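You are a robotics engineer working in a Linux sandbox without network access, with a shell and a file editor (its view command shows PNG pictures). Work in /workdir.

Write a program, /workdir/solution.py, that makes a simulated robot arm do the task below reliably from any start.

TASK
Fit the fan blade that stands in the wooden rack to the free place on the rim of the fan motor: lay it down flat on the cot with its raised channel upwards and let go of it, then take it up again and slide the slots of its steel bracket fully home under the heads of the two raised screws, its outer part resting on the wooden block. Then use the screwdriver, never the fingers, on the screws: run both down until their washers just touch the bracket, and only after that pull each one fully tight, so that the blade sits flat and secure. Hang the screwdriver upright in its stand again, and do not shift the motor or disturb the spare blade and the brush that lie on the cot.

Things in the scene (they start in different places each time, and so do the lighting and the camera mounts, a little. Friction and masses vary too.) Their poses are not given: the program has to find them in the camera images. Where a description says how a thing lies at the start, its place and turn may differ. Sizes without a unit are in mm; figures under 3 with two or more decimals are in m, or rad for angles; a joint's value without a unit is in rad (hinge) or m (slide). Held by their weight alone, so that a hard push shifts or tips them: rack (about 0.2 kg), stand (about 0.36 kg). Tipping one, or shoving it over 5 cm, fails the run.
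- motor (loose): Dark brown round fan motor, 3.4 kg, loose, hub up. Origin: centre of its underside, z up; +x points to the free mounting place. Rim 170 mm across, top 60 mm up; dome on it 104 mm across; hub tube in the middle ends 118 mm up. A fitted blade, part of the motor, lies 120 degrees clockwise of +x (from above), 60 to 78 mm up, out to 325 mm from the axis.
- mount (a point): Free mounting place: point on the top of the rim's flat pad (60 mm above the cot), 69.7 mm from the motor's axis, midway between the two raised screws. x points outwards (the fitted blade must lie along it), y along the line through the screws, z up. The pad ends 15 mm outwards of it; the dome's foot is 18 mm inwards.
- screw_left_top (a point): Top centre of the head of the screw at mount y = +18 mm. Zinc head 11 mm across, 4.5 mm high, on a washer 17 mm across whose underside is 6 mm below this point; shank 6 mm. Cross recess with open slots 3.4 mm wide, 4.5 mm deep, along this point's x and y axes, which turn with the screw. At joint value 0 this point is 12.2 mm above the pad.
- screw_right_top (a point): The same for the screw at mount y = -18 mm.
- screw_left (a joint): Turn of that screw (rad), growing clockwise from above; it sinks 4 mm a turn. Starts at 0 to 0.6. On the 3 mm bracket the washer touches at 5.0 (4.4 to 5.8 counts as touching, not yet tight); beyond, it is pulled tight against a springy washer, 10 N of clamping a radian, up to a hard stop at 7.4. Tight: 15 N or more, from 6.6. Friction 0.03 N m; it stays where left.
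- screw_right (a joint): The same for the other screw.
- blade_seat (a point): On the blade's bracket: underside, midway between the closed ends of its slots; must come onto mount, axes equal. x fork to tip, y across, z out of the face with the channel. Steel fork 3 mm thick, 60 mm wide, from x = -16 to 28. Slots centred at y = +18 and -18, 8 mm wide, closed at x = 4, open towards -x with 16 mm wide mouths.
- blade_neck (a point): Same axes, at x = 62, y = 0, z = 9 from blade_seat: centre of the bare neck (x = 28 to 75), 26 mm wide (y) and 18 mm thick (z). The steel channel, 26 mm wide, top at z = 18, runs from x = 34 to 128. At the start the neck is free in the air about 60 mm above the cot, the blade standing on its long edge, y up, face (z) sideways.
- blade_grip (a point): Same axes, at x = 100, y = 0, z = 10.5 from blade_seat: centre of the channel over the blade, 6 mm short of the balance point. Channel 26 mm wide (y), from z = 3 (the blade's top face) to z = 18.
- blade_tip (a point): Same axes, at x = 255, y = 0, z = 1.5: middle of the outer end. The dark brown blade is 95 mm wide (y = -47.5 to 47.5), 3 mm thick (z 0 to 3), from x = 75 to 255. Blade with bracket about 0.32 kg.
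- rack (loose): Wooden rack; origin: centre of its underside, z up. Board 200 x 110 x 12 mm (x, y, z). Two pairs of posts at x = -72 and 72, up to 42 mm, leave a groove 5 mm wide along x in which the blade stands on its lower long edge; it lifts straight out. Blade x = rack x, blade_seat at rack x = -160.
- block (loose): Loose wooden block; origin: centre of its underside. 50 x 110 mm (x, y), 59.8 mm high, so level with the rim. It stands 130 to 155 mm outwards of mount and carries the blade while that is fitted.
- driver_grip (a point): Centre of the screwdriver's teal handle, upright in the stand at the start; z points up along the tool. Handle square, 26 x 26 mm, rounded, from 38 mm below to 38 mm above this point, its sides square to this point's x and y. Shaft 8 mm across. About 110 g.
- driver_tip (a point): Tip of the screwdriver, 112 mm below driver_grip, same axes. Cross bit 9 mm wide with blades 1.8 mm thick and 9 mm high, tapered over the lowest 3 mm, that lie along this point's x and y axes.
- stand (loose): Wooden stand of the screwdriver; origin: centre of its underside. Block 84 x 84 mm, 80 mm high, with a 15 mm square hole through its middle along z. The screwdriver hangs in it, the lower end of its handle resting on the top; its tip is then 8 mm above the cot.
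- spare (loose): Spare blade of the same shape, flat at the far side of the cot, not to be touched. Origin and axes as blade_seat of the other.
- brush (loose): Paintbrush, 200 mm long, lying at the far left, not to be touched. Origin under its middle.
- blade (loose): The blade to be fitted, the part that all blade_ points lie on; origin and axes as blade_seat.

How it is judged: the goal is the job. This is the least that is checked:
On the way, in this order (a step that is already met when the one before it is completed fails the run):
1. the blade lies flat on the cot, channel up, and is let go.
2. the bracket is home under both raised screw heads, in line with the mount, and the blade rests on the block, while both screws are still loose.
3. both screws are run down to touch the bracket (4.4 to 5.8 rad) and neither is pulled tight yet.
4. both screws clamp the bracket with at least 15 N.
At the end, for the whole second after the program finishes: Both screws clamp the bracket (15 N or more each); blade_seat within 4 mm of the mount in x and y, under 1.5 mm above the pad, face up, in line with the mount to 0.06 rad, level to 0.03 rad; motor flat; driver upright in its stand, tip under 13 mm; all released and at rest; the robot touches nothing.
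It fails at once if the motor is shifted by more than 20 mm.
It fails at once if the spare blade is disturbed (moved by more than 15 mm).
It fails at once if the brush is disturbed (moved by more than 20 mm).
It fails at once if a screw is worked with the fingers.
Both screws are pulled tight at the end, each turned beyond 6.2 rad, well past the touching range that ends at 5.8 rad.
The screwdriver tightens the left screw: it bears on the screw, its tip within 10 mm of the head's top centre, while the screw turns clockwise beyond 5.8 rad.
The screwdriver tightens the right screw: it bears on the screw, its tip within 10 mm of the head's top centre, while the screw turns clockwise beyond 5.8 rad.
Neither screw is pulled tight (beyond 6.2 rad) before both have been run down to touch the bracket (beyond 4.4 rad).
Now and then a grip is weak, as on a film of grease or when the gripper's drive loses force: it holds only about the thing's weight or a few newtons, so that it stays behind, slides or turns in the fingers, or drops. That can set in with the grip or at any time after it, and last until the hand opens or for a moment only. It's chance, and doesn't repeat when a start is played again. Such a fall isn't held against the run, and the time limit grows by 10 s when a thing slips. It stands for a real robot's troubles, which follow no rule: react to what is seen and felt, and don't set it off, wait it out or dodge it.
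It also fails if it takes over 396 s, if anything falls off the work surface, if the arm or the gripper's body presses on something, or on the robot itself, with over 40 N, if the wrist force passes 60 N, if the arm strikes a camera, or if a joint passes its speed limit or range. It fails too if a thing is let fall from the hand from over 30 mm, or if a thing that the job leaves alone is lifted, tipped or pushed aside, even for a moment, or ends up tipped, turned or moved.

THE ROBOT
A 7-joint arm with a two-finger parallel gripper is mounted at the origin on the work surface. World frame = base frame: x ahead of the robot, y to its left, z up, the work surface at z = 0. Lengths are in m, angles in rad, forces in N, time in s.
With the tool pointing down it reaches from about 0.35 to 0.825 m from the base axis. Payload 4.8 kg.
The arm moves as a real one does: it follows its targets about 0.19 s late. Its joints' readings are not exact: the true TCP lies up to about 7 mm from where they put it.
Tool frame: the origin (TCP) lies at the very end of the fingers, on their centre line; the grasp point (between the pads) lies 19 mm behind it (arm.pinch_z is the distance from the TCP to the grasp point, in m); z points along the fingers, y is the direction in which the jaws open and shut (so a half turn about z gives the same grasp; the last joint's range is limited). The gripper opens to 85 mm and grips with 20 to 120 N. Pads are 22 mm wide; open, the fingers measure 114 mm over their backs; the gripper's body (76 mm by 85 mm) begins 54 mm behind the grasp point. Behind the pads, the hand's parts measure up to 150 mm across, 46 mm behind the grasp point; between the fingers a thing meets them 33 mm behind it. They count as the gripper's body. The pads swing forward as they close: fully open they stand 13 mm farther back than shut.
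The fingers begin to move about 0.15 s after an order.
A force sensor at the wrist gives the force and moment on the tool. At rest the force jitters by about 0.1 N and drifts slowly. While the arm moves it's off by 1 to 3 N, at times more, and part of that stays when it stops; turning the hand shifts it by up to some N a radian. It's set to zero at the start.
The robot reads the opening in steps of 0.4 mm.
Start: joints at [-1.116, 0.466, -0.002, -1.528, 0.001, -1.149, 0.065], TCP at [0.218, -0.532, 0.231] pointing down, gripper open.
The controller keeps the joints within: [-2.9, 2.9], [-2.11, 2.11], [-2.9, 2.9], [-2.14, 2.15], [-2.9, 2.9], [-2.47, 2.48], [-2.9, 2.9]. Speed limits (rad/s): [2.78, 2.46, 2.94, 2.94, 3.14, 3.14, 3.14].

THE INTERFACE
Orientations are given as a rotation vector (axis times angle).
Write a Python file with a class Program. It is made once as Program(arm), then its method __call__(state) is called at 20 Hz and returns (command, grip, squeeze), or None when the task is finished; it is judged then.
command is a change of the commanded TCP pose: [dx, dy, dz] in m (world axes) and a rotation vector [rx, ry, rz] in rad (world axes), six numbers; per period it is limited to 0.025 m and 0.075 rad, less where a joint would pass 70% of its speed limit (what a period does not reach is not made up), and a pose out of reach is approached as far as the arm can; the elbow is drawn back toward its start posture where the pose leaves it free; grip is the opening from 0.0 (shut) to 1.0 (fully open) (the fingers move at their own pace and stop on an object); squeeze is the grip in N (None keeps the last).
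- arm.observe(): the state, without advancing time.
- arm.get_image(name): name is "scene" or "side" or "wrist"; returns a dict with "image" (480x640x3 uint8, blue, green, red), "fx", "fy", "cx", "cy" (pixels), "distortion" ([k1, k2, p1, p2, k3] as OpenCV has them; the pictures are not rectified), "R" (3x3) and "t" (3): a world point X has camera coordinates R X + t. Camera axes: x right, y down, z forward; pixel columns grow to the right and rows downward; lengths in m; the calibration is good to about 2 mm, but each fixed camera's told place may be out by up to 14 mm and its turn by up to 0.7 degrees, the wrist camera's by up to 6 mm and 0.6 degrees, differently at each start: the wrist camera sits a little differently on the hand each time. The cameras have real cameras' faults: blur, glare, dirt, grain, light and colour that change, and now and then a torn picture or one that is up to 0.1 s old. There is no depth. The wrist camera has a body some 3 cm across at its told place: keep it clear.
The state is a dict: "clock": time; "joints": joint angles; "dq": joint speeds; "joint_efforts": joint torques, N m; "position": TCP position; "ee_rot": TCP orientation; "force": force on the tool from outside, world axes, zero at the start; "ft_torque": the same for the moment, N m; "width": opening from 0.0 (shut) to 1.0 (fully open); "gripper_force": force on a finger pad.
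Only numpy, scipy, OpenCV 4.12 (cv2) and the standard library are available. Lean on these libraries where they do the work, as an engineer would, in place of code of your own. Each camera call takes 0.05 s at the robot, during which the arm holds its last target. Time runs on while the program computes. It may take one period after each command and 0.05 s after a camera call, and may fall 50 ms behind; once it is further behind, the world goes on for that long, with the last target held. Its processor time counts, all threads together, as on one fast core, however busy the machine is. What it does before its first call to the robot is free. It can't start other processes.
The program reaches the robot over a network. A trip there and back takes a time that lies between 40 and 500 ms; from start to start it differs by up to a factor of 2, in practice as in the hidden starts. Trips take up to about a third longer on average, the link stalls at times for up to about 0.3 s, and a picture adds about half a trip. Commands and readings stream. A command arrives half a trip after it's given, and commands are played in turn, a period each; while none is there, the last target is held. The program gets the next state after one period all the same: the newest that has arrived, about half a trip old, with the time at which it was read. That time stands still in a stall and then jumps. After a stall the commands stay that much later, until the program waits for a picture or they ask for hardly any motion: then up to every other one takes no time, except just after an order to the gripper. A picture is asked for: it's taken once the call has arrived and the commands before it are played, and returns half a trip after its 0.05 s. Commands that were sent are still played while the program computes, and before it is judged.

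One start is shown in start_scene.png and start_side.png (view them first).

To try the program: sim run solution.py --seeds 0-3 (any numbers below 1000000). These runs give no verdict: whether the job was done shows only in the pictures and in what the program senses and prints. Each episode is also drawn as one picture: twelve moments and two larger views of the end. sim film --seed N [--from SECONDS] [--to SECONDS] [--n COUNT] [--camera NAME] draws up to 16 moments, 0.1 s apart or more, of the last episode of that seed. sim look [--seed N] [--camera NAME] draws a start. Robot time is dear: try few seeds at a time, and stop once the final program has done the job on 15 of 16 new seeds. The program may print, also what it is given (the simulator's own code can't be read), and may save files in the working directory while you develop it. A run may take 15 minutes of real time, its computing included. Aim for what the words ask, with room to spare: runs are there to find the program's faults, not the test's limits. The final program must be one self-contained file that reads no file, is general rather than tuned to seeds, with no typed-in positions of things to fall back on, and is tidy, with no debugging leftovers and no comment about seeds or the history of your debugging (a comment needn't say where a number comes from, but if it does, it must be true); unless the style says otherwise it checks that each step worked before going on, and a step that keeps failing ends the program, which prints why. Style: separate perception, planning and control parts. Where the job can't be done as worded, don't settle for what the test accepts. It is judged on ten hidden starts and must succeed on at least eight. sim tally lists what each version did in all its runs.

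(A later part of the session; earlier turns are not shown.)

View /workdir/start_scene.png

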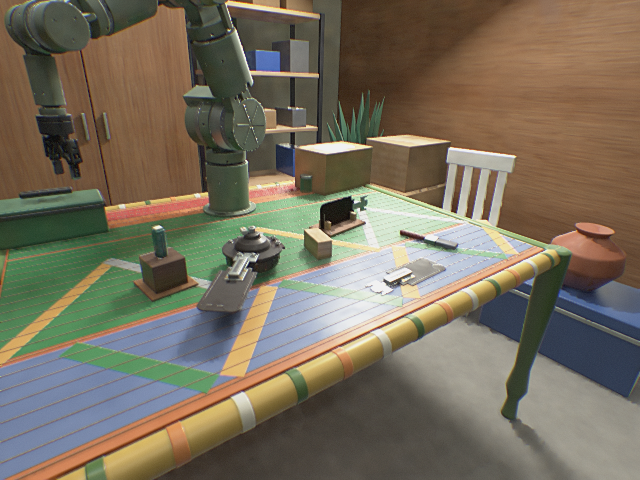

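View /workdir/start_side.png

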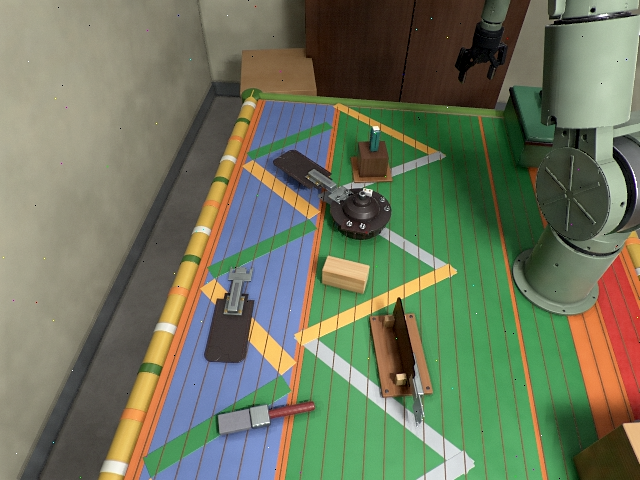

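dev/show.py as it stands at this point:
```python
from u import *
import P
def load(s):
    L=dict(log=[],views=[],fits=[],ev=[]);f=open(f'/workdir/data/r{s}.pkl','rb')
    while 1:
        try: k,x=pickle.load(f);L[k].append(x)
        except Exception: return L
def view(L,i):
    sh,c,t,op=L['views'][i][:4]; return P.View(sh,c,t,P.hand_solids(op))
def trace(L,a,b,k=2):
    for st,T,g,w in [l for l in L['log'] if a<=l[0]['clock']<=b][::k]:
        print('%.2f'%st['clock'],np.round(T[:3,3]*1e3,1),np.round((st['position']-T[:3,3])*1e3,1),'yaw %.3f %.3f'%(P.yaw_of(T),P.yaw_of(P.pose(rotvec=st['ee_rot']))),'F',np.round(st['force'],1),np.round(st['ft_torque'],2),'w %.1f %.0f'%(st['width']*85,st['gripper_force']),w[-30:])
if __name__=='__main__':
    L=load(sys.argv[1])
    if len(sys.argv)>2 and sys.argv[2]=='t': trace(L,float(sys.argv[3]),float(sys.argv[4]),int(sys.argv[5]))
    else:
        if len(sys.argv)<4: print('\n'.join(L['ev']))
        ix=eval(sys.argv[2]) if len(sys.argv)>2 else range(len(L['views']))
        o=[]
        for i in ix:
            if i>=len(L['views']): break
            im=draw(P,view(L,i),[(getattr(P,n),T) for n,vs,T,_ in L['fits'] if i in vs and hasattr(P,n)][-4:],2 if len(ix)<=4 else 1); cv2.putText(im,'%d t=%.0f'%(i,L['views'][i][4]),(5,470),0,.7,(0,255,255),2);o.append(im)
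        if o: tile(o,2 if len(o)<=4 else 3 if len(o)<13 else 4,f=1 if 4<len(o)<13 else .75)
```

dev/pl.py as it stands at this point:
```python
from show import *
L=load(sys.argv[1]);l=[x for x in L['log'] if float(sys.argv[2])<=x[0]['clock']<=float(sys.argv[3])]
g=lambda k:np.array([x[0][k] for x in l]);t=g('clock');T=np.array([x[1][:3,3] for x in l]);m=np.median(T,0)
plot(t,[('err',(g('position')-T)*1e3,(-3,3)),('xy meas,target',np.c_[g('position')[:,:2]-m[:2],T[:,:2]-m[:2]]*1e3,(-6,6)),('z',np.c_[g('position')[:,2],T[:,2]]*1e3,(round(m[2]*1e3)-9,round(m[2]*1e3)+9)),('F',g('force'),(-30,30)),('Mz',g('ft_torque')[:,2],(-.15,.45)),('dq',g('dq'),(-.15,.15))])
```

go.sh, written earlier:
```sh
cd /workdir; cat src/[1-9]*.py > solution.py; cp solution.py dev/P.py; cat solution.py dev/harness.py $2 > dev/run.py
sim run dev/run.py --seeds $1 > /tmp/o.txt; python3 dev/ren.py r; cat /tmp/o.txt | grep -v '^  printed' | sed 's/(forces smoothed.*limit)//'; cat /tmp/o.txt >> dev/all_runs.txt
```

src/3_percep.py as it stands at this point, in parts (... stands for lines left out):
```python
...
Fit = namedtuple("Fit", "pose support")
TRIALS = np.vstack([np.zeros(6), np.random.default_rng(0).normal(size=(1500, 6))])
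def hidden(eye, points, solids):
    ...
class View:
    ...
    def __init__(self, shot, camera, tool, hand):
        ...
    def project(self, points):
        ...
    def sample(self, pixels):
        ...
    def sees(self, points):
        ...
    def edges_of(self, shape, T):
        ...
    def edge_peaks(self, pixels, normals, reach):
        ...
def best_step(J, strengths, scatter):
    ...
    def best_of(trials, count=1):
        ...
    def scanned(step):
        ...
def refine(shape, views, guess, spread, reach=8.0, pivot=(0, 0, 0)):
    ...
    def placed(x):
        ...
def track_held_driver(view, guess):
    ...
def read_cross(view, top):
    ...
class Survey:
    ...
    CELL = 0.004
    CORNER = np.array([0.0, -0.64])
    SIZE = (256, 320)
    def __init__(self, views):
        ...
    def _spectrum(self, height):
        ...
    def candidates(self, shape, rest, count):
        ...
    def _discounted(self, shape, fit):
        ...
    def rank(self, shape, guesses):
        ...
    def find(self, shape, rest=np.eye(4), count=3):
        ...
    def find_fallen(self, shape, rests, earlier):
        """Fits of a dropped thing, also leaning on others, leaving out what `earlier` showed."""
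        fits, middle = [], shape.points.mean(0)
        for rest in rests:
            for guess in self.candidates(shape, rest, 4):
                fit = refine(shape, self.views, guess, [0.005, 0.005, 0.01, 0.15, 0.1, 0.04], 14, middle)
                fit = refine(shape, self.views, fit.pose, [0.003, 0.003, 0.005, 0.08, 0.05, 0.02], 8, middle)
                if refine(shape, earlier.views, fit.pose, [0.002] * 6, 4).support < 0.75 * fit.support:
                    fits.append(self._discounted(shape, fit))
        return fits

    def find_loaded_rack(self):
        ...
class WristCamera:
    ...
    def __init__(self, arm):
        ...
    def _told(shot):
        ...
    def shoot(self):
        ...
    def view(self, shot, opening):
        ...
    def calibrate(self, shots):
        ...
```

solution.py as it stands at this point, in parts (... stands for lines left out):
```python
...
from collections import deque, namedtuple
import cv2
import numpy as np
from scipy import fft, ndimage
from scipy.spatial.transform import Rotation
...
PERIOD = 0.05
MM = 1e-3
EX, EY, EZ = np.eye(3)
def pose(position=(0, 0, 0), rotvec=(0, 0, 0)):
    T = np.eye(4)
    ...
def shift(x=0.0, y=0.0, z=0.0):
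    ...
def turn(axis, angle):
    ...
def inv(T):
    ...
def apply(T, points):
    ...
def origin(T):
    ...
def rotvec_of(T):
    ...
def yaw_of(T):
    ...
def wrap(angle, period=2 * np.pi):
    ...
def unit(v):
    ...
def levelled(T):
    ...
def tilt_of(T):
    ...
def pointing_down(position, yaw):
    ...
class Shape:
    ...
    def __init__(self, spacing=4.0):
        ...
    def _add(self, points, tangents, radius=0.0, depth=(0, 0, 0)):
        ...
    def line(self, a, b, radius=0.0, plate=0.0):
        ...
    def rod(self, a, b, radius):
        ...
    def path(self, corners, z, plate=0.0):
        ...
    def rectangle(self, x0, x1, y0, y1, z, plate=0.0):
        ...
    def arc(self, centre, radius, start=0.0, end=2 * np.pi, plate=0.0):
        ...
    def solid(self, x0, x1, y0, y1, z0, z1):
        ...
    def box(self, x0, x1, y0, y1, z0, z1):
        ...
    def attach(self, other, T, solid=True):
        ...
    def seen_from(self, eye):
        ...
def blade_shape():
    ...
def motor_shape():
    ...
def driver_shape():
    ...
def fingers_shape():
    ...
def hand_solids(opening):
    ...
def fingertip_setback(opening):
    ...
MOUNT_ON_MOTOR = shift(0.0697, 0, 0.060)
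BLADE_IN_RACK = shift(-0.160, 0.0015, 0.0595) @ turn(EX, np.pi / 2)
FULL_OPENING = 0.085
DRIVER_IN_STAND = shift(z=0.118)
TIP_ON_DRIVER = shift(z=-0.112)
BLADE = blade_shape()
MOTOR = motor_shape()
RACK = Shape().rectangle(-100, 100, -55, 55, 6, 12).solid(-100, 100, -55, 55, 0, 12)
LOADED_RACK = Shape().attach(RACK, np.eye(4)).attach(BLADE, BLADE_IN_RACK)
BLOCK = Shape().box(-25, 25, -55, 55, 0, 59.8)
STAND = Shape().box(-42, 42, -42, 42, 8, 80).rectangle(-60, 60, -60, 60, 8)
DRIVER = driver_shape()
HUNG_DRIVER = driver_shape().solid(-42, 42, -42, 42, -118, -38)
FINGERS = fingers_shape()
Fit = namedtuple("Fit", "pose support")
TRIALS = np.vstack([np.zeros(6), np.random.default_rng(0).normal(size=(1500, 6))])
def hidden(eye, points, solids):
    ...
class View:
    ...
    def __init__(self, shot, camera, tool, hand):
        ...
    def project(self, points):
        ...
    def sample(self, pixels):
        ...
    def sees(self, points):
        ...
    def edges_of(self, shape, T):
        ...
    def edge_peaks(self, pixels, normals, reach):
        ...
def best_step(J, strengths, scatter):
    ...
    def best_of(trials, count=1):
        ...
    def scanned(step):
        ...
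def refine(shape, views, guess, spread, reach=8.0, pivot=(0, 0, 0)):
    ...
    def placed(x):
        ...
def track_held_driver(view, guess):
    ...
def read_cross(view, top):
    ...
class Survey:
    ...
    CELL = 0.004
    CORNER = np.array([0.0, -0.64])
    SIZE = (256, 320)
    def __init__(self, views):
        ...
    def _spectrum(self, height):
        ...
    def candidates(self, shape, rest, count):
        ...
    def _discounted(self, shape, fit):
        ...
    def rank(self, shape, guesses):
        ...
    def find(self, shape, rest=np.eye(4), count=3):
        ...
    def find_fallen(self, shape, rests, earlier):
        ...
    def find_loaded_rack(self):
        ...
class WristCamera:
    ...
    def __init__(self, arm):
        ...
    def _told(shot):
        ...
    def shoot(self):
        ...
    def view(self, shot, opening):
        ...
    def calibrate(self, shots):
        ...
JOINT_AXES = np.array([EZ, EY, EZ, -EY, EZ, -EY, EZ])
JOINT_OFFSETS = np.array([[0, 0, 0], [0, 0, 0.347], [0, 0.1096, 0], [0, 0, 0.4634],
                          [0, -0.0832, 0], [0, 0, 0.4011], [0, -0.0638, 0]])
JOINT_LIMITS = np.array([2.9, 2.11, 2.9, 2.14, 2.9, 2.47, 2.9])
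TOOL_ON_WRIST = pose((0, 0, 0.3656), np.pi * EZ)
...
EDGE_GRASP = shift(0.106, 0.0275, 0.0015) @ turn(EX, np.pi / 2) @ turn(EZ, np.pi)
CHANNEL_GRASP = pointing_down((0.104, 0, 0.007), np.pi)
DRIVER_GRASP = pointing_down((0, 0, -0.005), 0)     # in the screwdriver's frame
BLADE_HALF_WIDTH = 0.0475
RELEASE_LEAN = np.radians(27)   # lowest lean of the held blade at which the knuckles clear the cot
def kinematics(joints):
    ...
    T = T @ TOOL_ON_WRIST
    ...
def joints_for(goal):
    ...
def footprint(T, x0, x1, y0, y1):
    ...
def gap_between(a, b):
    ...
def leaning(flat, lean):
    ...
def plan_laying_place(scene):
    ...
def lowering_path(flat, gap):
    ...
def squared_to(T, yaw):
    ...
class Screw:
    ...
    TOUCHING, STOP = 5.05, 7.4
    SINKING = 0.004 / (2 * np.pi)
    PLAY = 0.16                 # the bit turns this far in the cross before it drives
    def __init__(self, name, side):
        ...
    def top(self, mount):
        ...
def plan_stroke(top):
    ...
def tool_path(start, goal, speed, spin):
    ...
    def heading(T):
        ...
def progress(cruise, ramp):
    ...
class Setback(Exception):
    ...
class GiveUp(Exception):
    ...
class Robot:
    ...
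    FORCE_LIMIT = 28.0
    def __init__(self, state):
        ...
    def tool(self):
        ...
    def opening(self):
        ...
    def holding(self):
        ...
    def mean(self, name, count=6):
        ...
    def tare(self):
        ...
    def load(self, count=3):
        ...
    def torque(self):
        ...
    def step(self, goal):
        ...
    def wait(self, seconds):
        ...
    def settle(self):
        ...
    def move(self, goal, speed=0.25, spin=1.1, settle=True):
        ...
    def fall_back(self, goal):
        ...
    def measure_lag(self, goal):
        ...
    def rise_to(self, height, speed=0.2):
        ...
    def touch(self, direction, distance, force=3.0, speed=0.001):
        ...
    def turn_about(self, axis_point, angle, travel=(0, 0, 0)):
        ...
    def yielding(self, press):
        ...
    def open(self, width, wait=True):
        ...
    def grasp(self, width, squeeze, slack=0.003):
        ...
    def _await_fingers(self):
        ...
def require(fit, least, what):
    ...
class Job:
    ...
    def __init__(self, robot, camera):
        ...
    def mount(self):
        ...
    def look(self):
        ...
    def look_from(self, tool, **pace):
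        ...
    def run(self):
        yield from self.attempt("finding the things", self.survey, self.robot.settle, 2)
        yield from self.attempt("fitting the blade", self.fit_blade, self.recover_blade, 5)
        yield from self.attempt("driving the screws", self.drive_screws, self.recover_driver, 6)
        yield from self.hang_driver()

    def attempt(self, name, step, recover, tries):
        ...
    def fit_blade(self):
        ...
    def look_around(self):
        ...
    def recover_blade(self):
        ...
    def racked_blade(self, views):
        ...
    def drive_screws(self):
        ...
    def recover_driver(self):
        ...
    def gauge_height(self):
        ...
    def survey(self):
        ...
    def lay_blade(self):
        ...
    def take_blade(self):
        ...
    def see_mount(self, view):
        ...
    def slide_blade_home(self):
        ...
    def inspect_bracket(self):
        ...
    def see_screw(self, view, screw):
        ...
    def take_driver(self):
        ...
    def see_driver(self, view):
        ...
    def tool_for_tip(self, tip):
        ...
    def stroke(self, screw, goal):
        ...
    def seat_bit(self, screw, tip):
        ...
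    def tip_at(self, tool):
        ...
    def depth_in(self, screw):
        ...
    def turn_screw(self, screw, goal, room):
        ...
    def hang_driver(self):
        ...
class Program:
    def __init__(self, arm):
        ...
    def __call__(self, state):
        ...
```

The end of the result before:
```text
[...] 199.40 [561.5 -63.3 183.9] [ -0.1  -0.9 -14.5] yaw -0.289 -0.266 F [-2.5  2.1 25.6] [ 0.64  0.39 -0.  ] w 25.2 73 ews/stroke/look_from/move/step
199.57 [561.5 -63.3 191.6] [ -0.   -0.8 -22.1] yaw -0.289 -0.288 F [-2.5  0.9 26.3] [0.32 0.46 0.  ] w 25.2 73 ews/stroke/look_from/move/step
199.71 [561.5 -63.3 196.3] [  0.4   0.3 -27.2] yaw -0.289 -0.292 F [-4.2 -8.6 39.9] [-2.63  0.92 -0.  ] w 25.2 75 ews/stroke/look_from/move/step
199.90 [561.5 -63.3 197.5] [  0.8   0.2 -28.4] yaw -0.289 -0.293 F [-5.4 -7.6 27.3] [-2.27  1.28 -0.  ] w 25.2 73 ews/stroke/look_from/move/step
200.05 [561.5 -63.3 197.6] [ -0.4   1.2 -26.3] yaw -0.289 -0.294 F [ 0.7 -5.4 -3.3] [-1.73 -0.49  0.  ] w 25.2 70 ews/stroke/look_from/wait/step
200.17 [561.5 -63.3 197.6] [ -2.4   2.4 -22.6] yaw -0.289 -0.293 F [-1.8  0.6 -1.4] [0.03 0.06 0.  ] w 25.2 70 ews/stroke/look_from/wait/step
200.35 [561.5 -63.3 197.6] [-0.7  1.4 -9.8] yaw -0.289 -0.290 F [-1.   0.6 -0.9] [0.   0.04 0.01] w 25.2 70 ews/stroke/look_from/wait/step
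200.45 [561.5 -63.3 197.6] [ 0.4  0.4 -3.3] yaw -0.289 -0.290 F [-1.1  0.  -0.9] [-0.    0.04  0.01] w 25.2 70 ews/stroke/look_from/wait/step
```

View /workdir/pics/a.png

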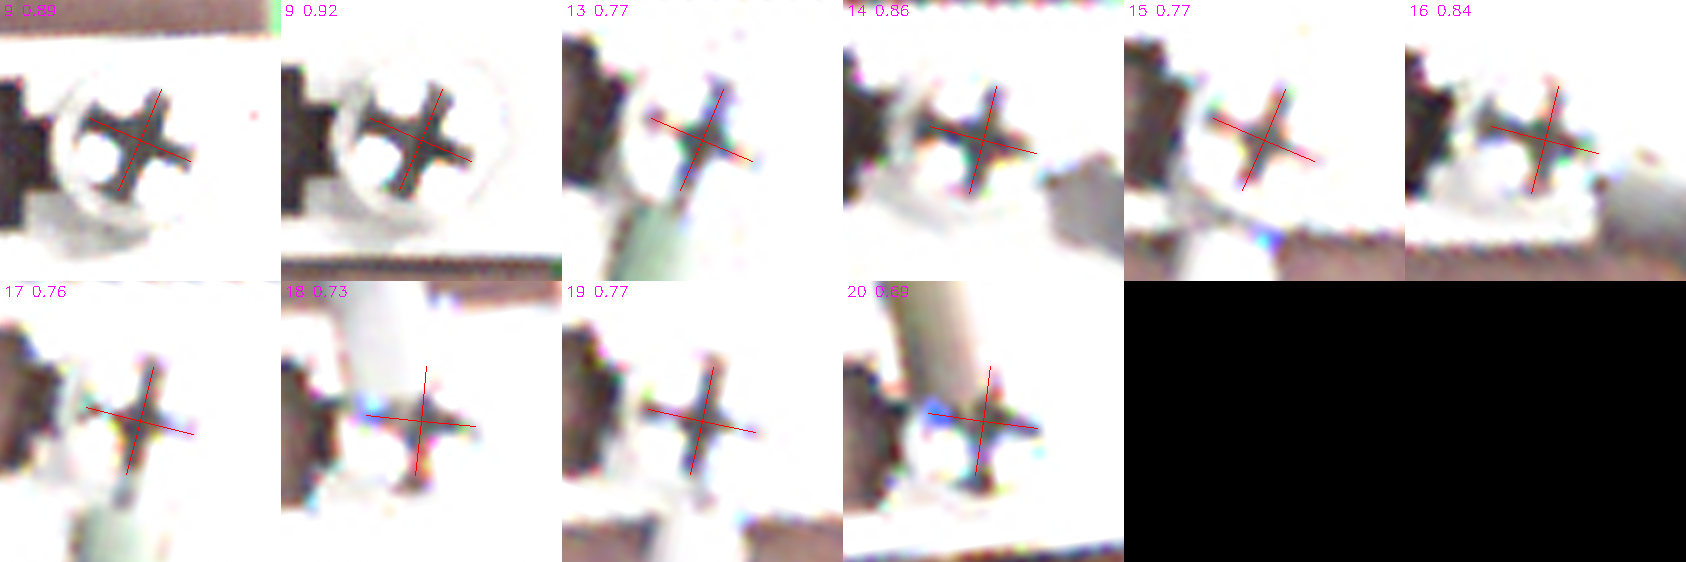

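```bash
cd /workdir; cat > dev/x5.py <<'E'
def _run(self):
    r=self.robot
    yield from self.survey()
    yield from self.take_driver()
    self.motor[2,3]=-0.0021
    self.motor[:2,3]+=[-.001,-.002]
    sc=self.screws[1]; sc.turned=.4
    yield from r.move(pointing_down(apply(self.mount, (0, 0, 0.21)), yaw_of(self.mount)), settle=False)
    plans=[[(4.9,7,.25)],[(2.9,28,.25),(1.57,40,.25)],[(1.57,6,.25),(.5,22,.25),(.45,22,.04),(1.57,22,.25)]]
    def ts(screw,goal,room):
        for ang,press,rate in plans.pop(0):
            for k in range(int(ang/rate/PERIOD)):
                yield from r.turn_about(self.tip_at(r.target),-rate*PERIOD,r.yielding(press)-(screw.turned<1)*rate*PERIOD*Screw.SINKING*EZ)
        for k in range(8): yield from r.turn_about(self.tip_at(r.target),-rate*PERIOD*(1-k/8),min(k+1,3)*.0007*EZ)
        screw.turned=5.0 if screw.turned<1 else 6.7
    self.turn_screw=ts
    for i in range(3): yield from self.stroke(sc,0)
Job.run=_run
E
bash dev/go.sh 3-3 dev/x5.py; cd dev; python3 show.py 3 'range(0)' | tail -n +7; sed -i 's/(-30,30)/(-15,45)/' pl.py; python3 pl.py 3 58 135
```

View /workdir/pics/a.png

```text
seed 3: ran (139.8 s, 3.84 s of it while the program computed)
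  peaks : {'wrist_N': 41.85, 'joint_speed': 0.46}
    /workdir/data/tmp_884210434877.pkl
    lag 0.58
seed 3 drawn, picture: /workdir/pics/film_37_3.png
1 run
35.1 held v5 sup 0.82 tip [ -0.41  -0.1  107.99]
35.1 cross v5 sup 0.91 [-0.52  0.3 ] dturn 0.07
35.1    SCREW right 0.47
42.6 SEATED [-0.02 -0.08  0.29]
64.3 held v6 sup 0.79 tip [ -0.45  -0.18 107.98]
64.3 cross v6 sup 0.95 [ 1.08 -0.15] dturn 0.07
64.3    SCREW right 5.07
69.9 held v7 sup 0.81 tip [ -0.46  -0.24 107.98]
69.9 cross v7 sup 0.94 [-0.6   0.14] dturn -0.00
69.9    SCREW right 5.07
77.4 SEATED [ 0.16 -0.04  0.06]
97.4 held v8 sup 0.78 tip [ -0.48  -0.26 107.97]
97.4 cross v8 sup 0.90 [-3.14  1.19] dturn 0.65
97.4    SCREW right 7.35
102.3 held v9 sup 0.71 tip [ -0.47  -0.17 107.97]
102.3 cross v9 sup 0.97 [-1.22  0.65] dturn 0.00
102.3    SCREW right 7.35
109.7 SEATED [0.08 0.16 0.09]
137.7 held v10 sup 0.83 tip [ -0.48  -0.22 107.97]
137.7 cross v10 sup 0.93 [-0.77  0.46] dturn 0.65
137.7    SCREW right 7.35
```

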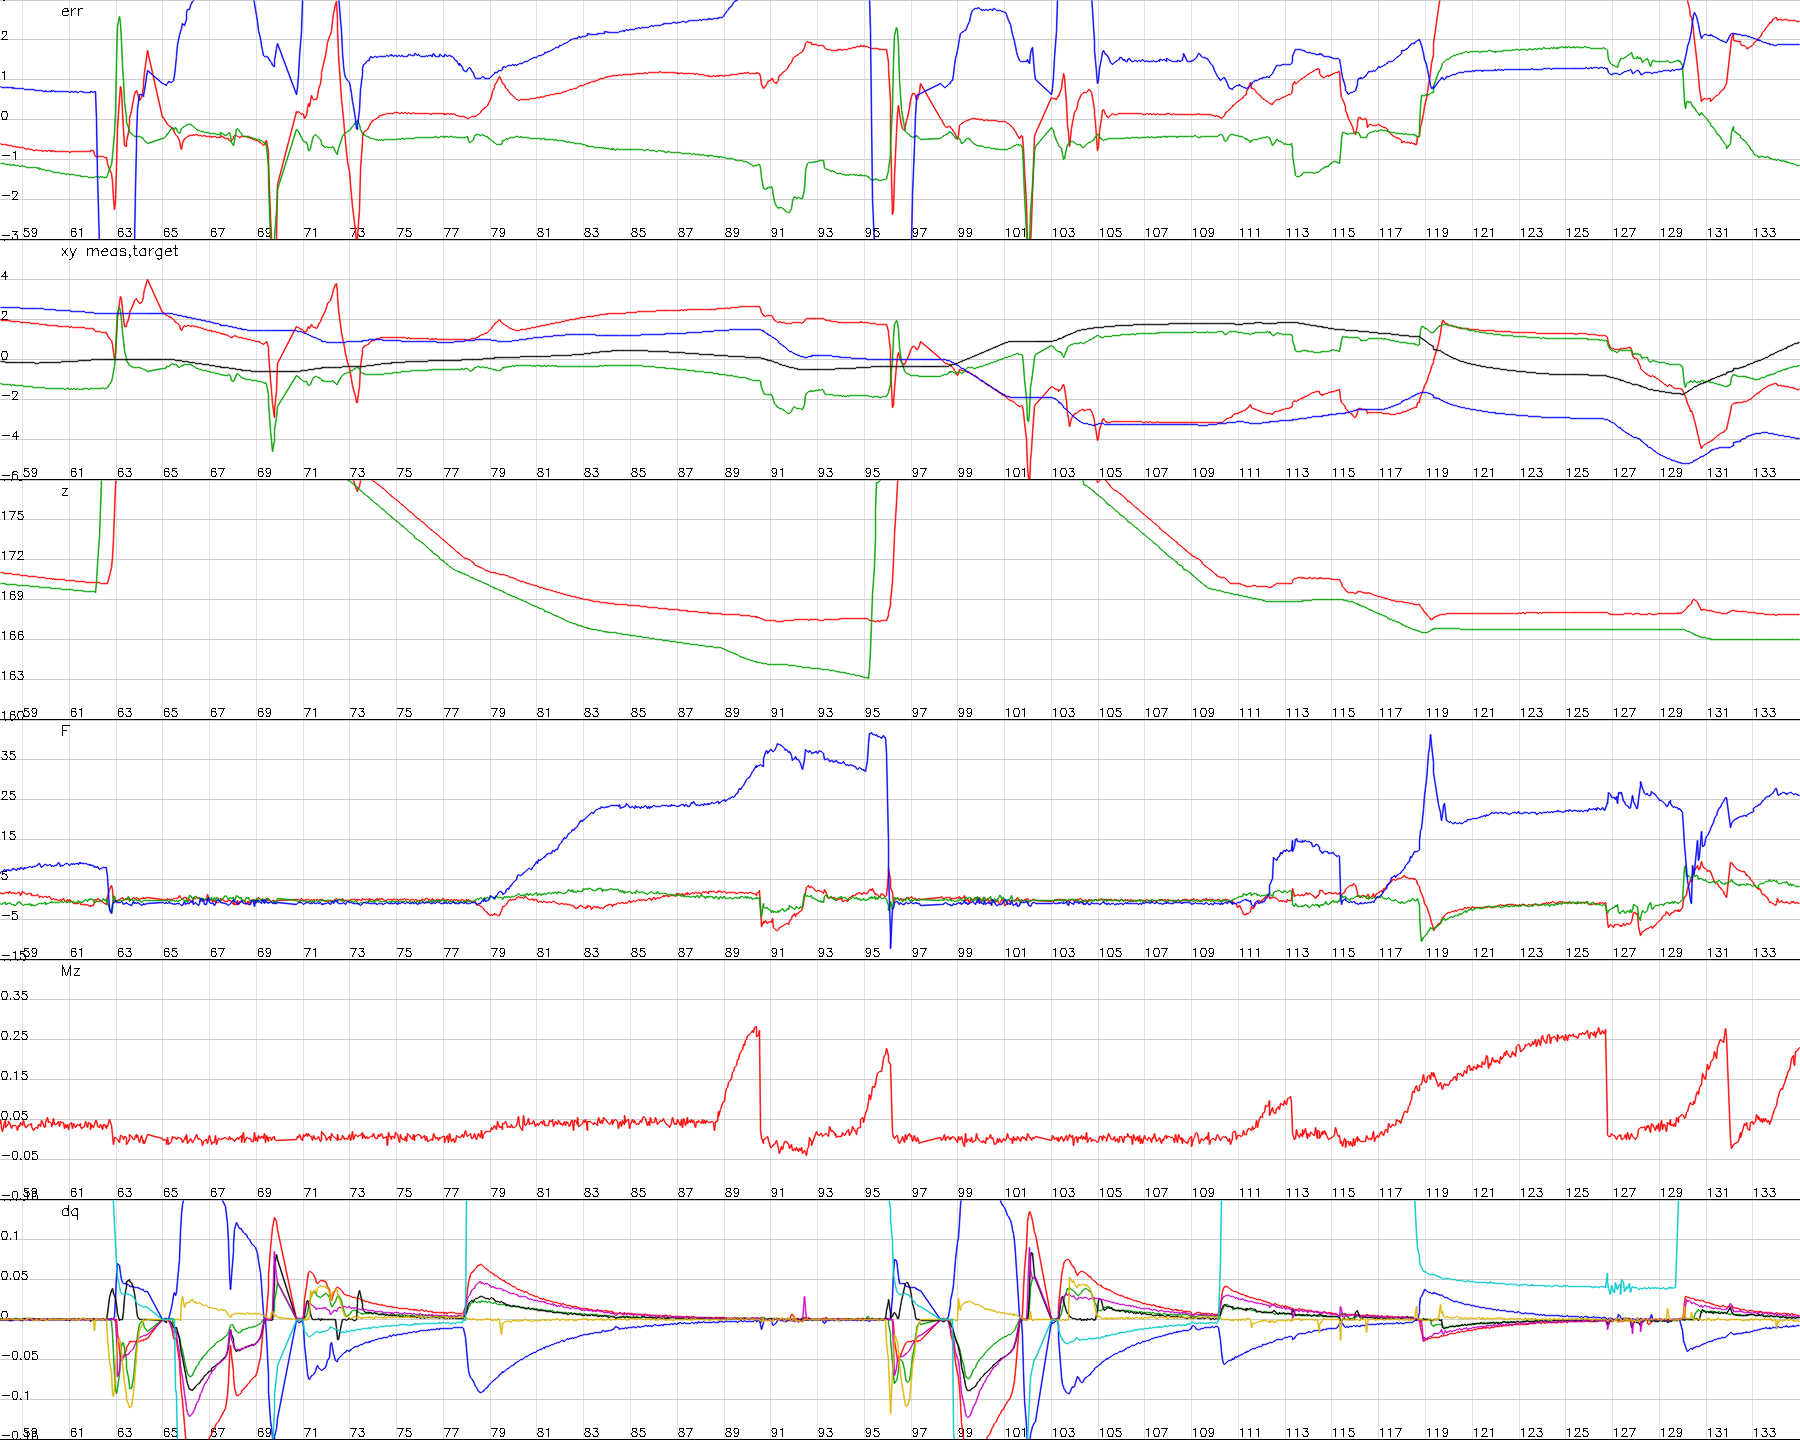

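```bash
cd /workdir; python3 - <<'E'
s=open('src/3_percep.py').read()
s=s.replace('''                if refine(shape, earlier.views, fit.pose, [0.002] * 6, 4).support < 0.75 * fit.support:
''','''                sunken = apply(fit.pose, shape.points)[:, 2].min() < -0.008
                if not sunken and refine(shape, earlier.views, fit.pose, [0.002] * 6, 4).support < 0.75 * fit.support:
''')
open('src/3_percep.py','w').write(s)
E
cat > dev/x6.py <<'E'
def _run(self):
    r=self.robot
    yield from self.survey()
    yield from self.attempt("fitting the blade", self.fit_blade, self.recover_blade, 3)
    yield from self.take_driver()
    yield from self.gauge_height()
    sc=self.screws[0]
    c=lambda a,w:np.full(int(a/w/PERIOD),w)
    slow=np.r_[c(.9,.25),.23*np.exp(-np.arange(560)*PERIOD/3.8)+.02]
    plans=[(c(4.9,.25),7,5.0),(slow,22,6.6),(c(4.2,.25),30,6.7),(np.r_[c(1.3,.25),np.linspace(.25,1,20),c(2.2,1.)],20,6.7)]
    def ts(screw,goal,room):
        rates,press,end=plans.pop(0)
        for rate in rates:
            yield from r.turn_about(self.tip_at(r.target),-rate*PERIOD,r.yielding(press)-(screw.turned<5.5)*rate*PERIOD*Screw.SINKING*EZ)
        for k in range(8): yield from r.turn_about(self.tip_at(r.target),-rate*PERIOD*(1-k/8),min(k+1,3)*.0007*EZ)
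        screw.turned=end
    self.turn_screw=ts
    for i in range(4): yield from self.stroke(sc,0)
Job.run=_run
E
bash dev/go.sh 0-0 dev/x6.py; cd dev; python3 show.py 0 'range(0)' | tail -n 45 | grep -v held; python3 pl.py 0 145 260
```

View /workdir/pics/a.png

```text
seed 0: ran (243.77 s, 3.88 s of it while the program computed)
  peaks : {'wrist_N': 57.61, 'joint_speed': 0.47}
    /workdir/data/tmp_165704128347.pkl
    lag 0.71
seed 0 drawn, picture: /workdir/pics/film_38_0.png
1 run
57.8 slide_blade_home fit BLADE v[7] sup 0.66 d [-1.15 -0.11 -0.42] [ 0.6   2.07 -1.03] at [591.09 -40.66 119.79]
60.4 see_mount fit MOTOR v[8] sup 0.66 d [-0.23  0.35 -0.06] [ 0.   -0.01 -0.55] at [ 544.24 -136.91   -2.23]
60.4 slide_blade_home fit BLADE v[8] sup 0.72 d [-0.07 -0.    0.09] [ 0.35 13.61 -1.15] at [584.84 -50.46  67.26]
65.8 touch (array([627.88,  45.47,  67.98]), np.float64(1.9))
71.1 touch None
74.9 touch (array([616.65,  21.13,  68.48]), np.float64(5.8))
78.2 see_mount fit MOTOR v[9] sup 0.49 d [-0.2  -1.06 -1.21] [-0.1  -0.   -0.89] at [ 545.12 -137.53   -3.44]
78.2 inspect_bracket fit BLADE v[9] sup 0.62 d [0.35 0.39 1.02] [0.18 0.17 1.16] at [574.02 -73.88  57.75]
78.2 cross v9 sup 0.90 [-0.23  0.41] dturn 0.10
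78.2    SCREW left 0.40
78.2 cross v9 sup 0.92 [ 0.32 -0.09] dturn 0.10
78.2    SCREW right 0.40
86.2 take_driver fit STAND v[10, 11] sup 0.76 d [ 2.24 -1.59  2.34] [ 3.96 -0.64  5.73] at [ 469.47 -349.24   -0.51]
86.2 take_driver fit HUNG_DRIVER v[10, 11] sup 0.76 d [0.05 0.   0.36] [0.59 0.43 0.52] at [ 469.39 -349.88  119.15]
105.2 touch (array([581.57, -60.2 , 169.68]), np.float64(5.2))
105.2 GAUGE 0.8223130728175904
109.9 cross v13 sup 0.79 [-0.63  0.24] dturn -0.00
109.9    SCREW left 0.40
117.7 SEATED [0.05 0.18 0.01]
139.5 cross v14 sup 0.81 [-2.22 -0.25] dturn 0.00
139.5    SCREW left 5.00
145.4 cross v15 sup 0.76 [-1.01  0.89] dturn 0.00
145.4    SCREW left 5.00
153.0 SEATED [-0.06  0.29 -0.  ]
186.7 cross v16 sup 0.75 [2.91 1.8 ] dturn 0.03
186.7    SCREW left 6.63
190.8 cross v17 sup 0.75 [-0.95 -1.38] dturn 0.00
190.8    SCREW left 6.63
198.6 SEATED [-0.35 -0.02  0.07]
217.6 cross v18 sup 0.83 [ 3.37 -0.43] dturn -0.03
217.6    SCREW left 6.67
222.9 cross v19 sup 0.82 [-1.9   0.27] dturn -0.00
222.9    SCREW left 6.67
230.7 SEATED [-0.04 -0.24 -0.44]
241.2 cross v20 sup 0.82 [ 2.81 -0.93] dturn -0.03
241.2    SCREW left 6.67
```

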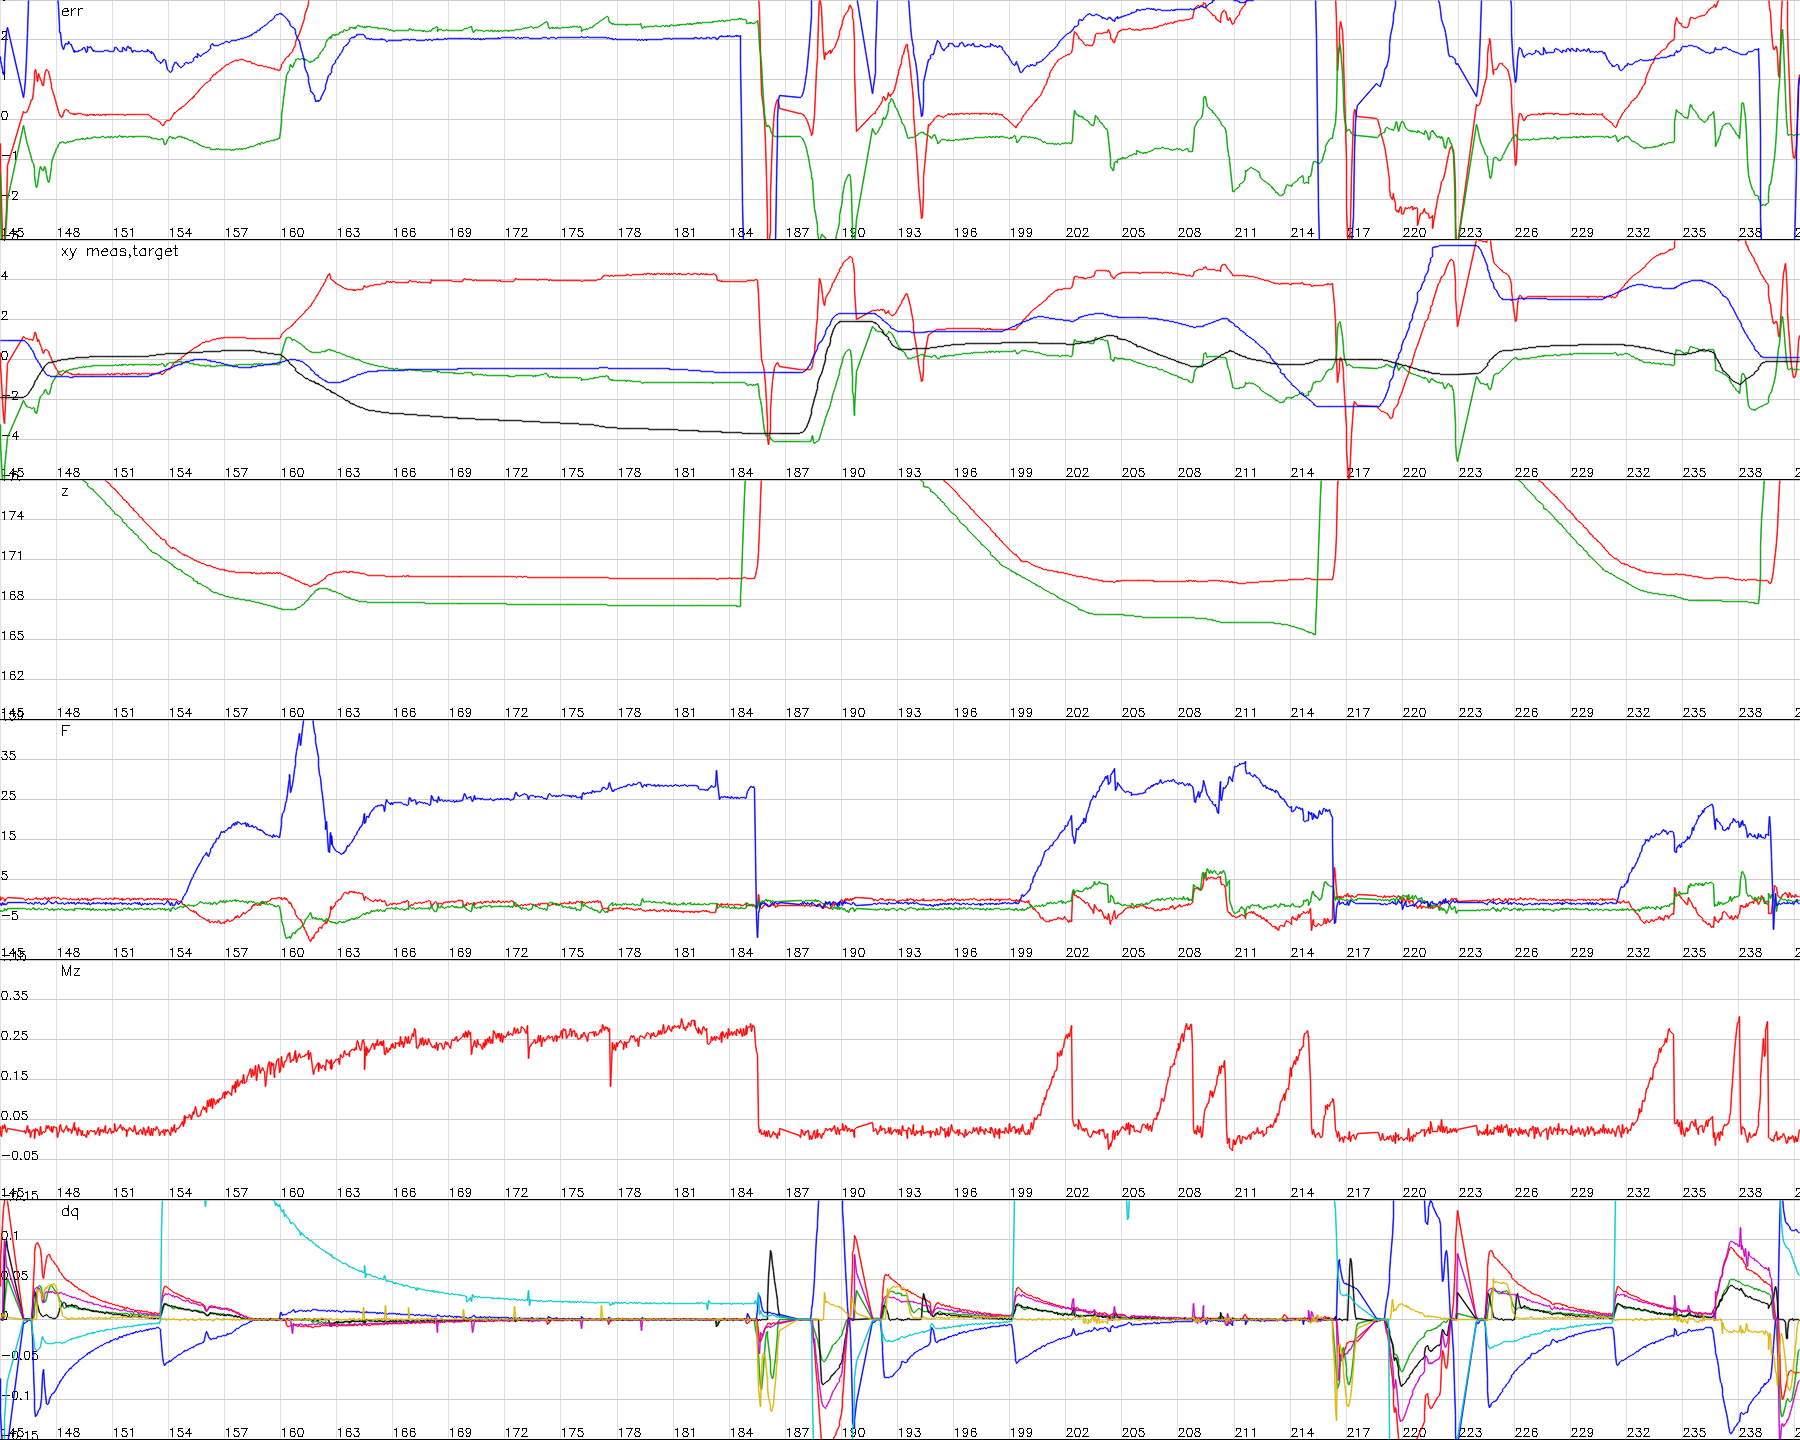

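```bash
cd /workdir/dev; cp ../data/r0.pkl ../data/rd0.pkl; cat > pl2.py <<'E'
from show import *
L=load(sys.argv[1]);l=[x for x in L['log'] if float(sys.argv[2])<=x[0]['clock']<=float(sys.argv[3])]
g=lambda k:np.array([x[0][k] for x in l]);t=g('clock');M=[P.pose(x[0]['position'],x[0]['ee_rot']) for x in l];tip=np.array([P.apply(m,(0,0,.108)) for m in M])*1e3
plot(t,[('tip',tip-np.median(tip,0),(-3,3)),('Fxy',g('force')[:,:2],(-12,12)),('Fz',g('force')[:,2],(-10,50)),('Mz',g('ft_torque')[:,2],(0,.36)),('yaw',np.unwrap([P.yaw_of(m) for m in M]),None)],H=270)
E
python3 pl2.py 0 153 186; cp ../pics/a.png ../pics/b.png; python3 - <<'E'
from show import *
L=load(0);o=[]
mo=[T for n,vs,T,_ in L['fits'] if n=='MOTOR'][-1]
for i in (13,15,17,19,14,16,18,20):
    v=view(L,i);f=P.refine(P.MOTOR,[v],mo,[.004,.004,.0001,.0001,.0001,.02],10,(.07,0,.07));b=P.refine(P.BLADE,[v],f.pose@P.MOUNT_ON_MOTOR,[.002,.002,.0001,.0001,.0001,.04],12)
    d=P.inv(f.pose@P.MOUNT_ON_MOTOR)@b.pose;print(i,'%.2f %.2f'%(f.support,b.support),f.pose[:2,3]*1e3,'%.3f'%P.yaw_of(f.pose),d[:2,3]*1e3,'%.3f'%P.yaw_of(d))
E
```

View /workdir/pics/b.png

```text
13 0.46 0.70 [ 544.6949 -138.1215] 1.144 [0.5661 0.3289] -0.003
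15 0.47 0.68 [ 543.7725 -138.3281] 1.127 [1.7276 3.8113] -0.002
17 0.45 0.67 [ 543.3861 -137.0078] 1.147 [ 1.4643 -0.0176] -0.056
19 0.43 0.68 [ 542.8679 -137.1926] 1.138 [ 1.7874 -1.0682] -0.075
14 0.58 0.56 [ 545.2635 -138.1925] 1.170 [1.3671 1.2991] -0.046
16 0.57 0.70 [ 544.8416 -135.2892] 1.139 [1.4027 1.5313] -0.051
18 0.60 0.66 [ 544.9258 -136.6852] 1.112 [1.4191 1.0541] -0.044
20 0.61 0.60 [ 544.9155 -136.7698] 1.096 [1.4509 1.2467] -0.051
```

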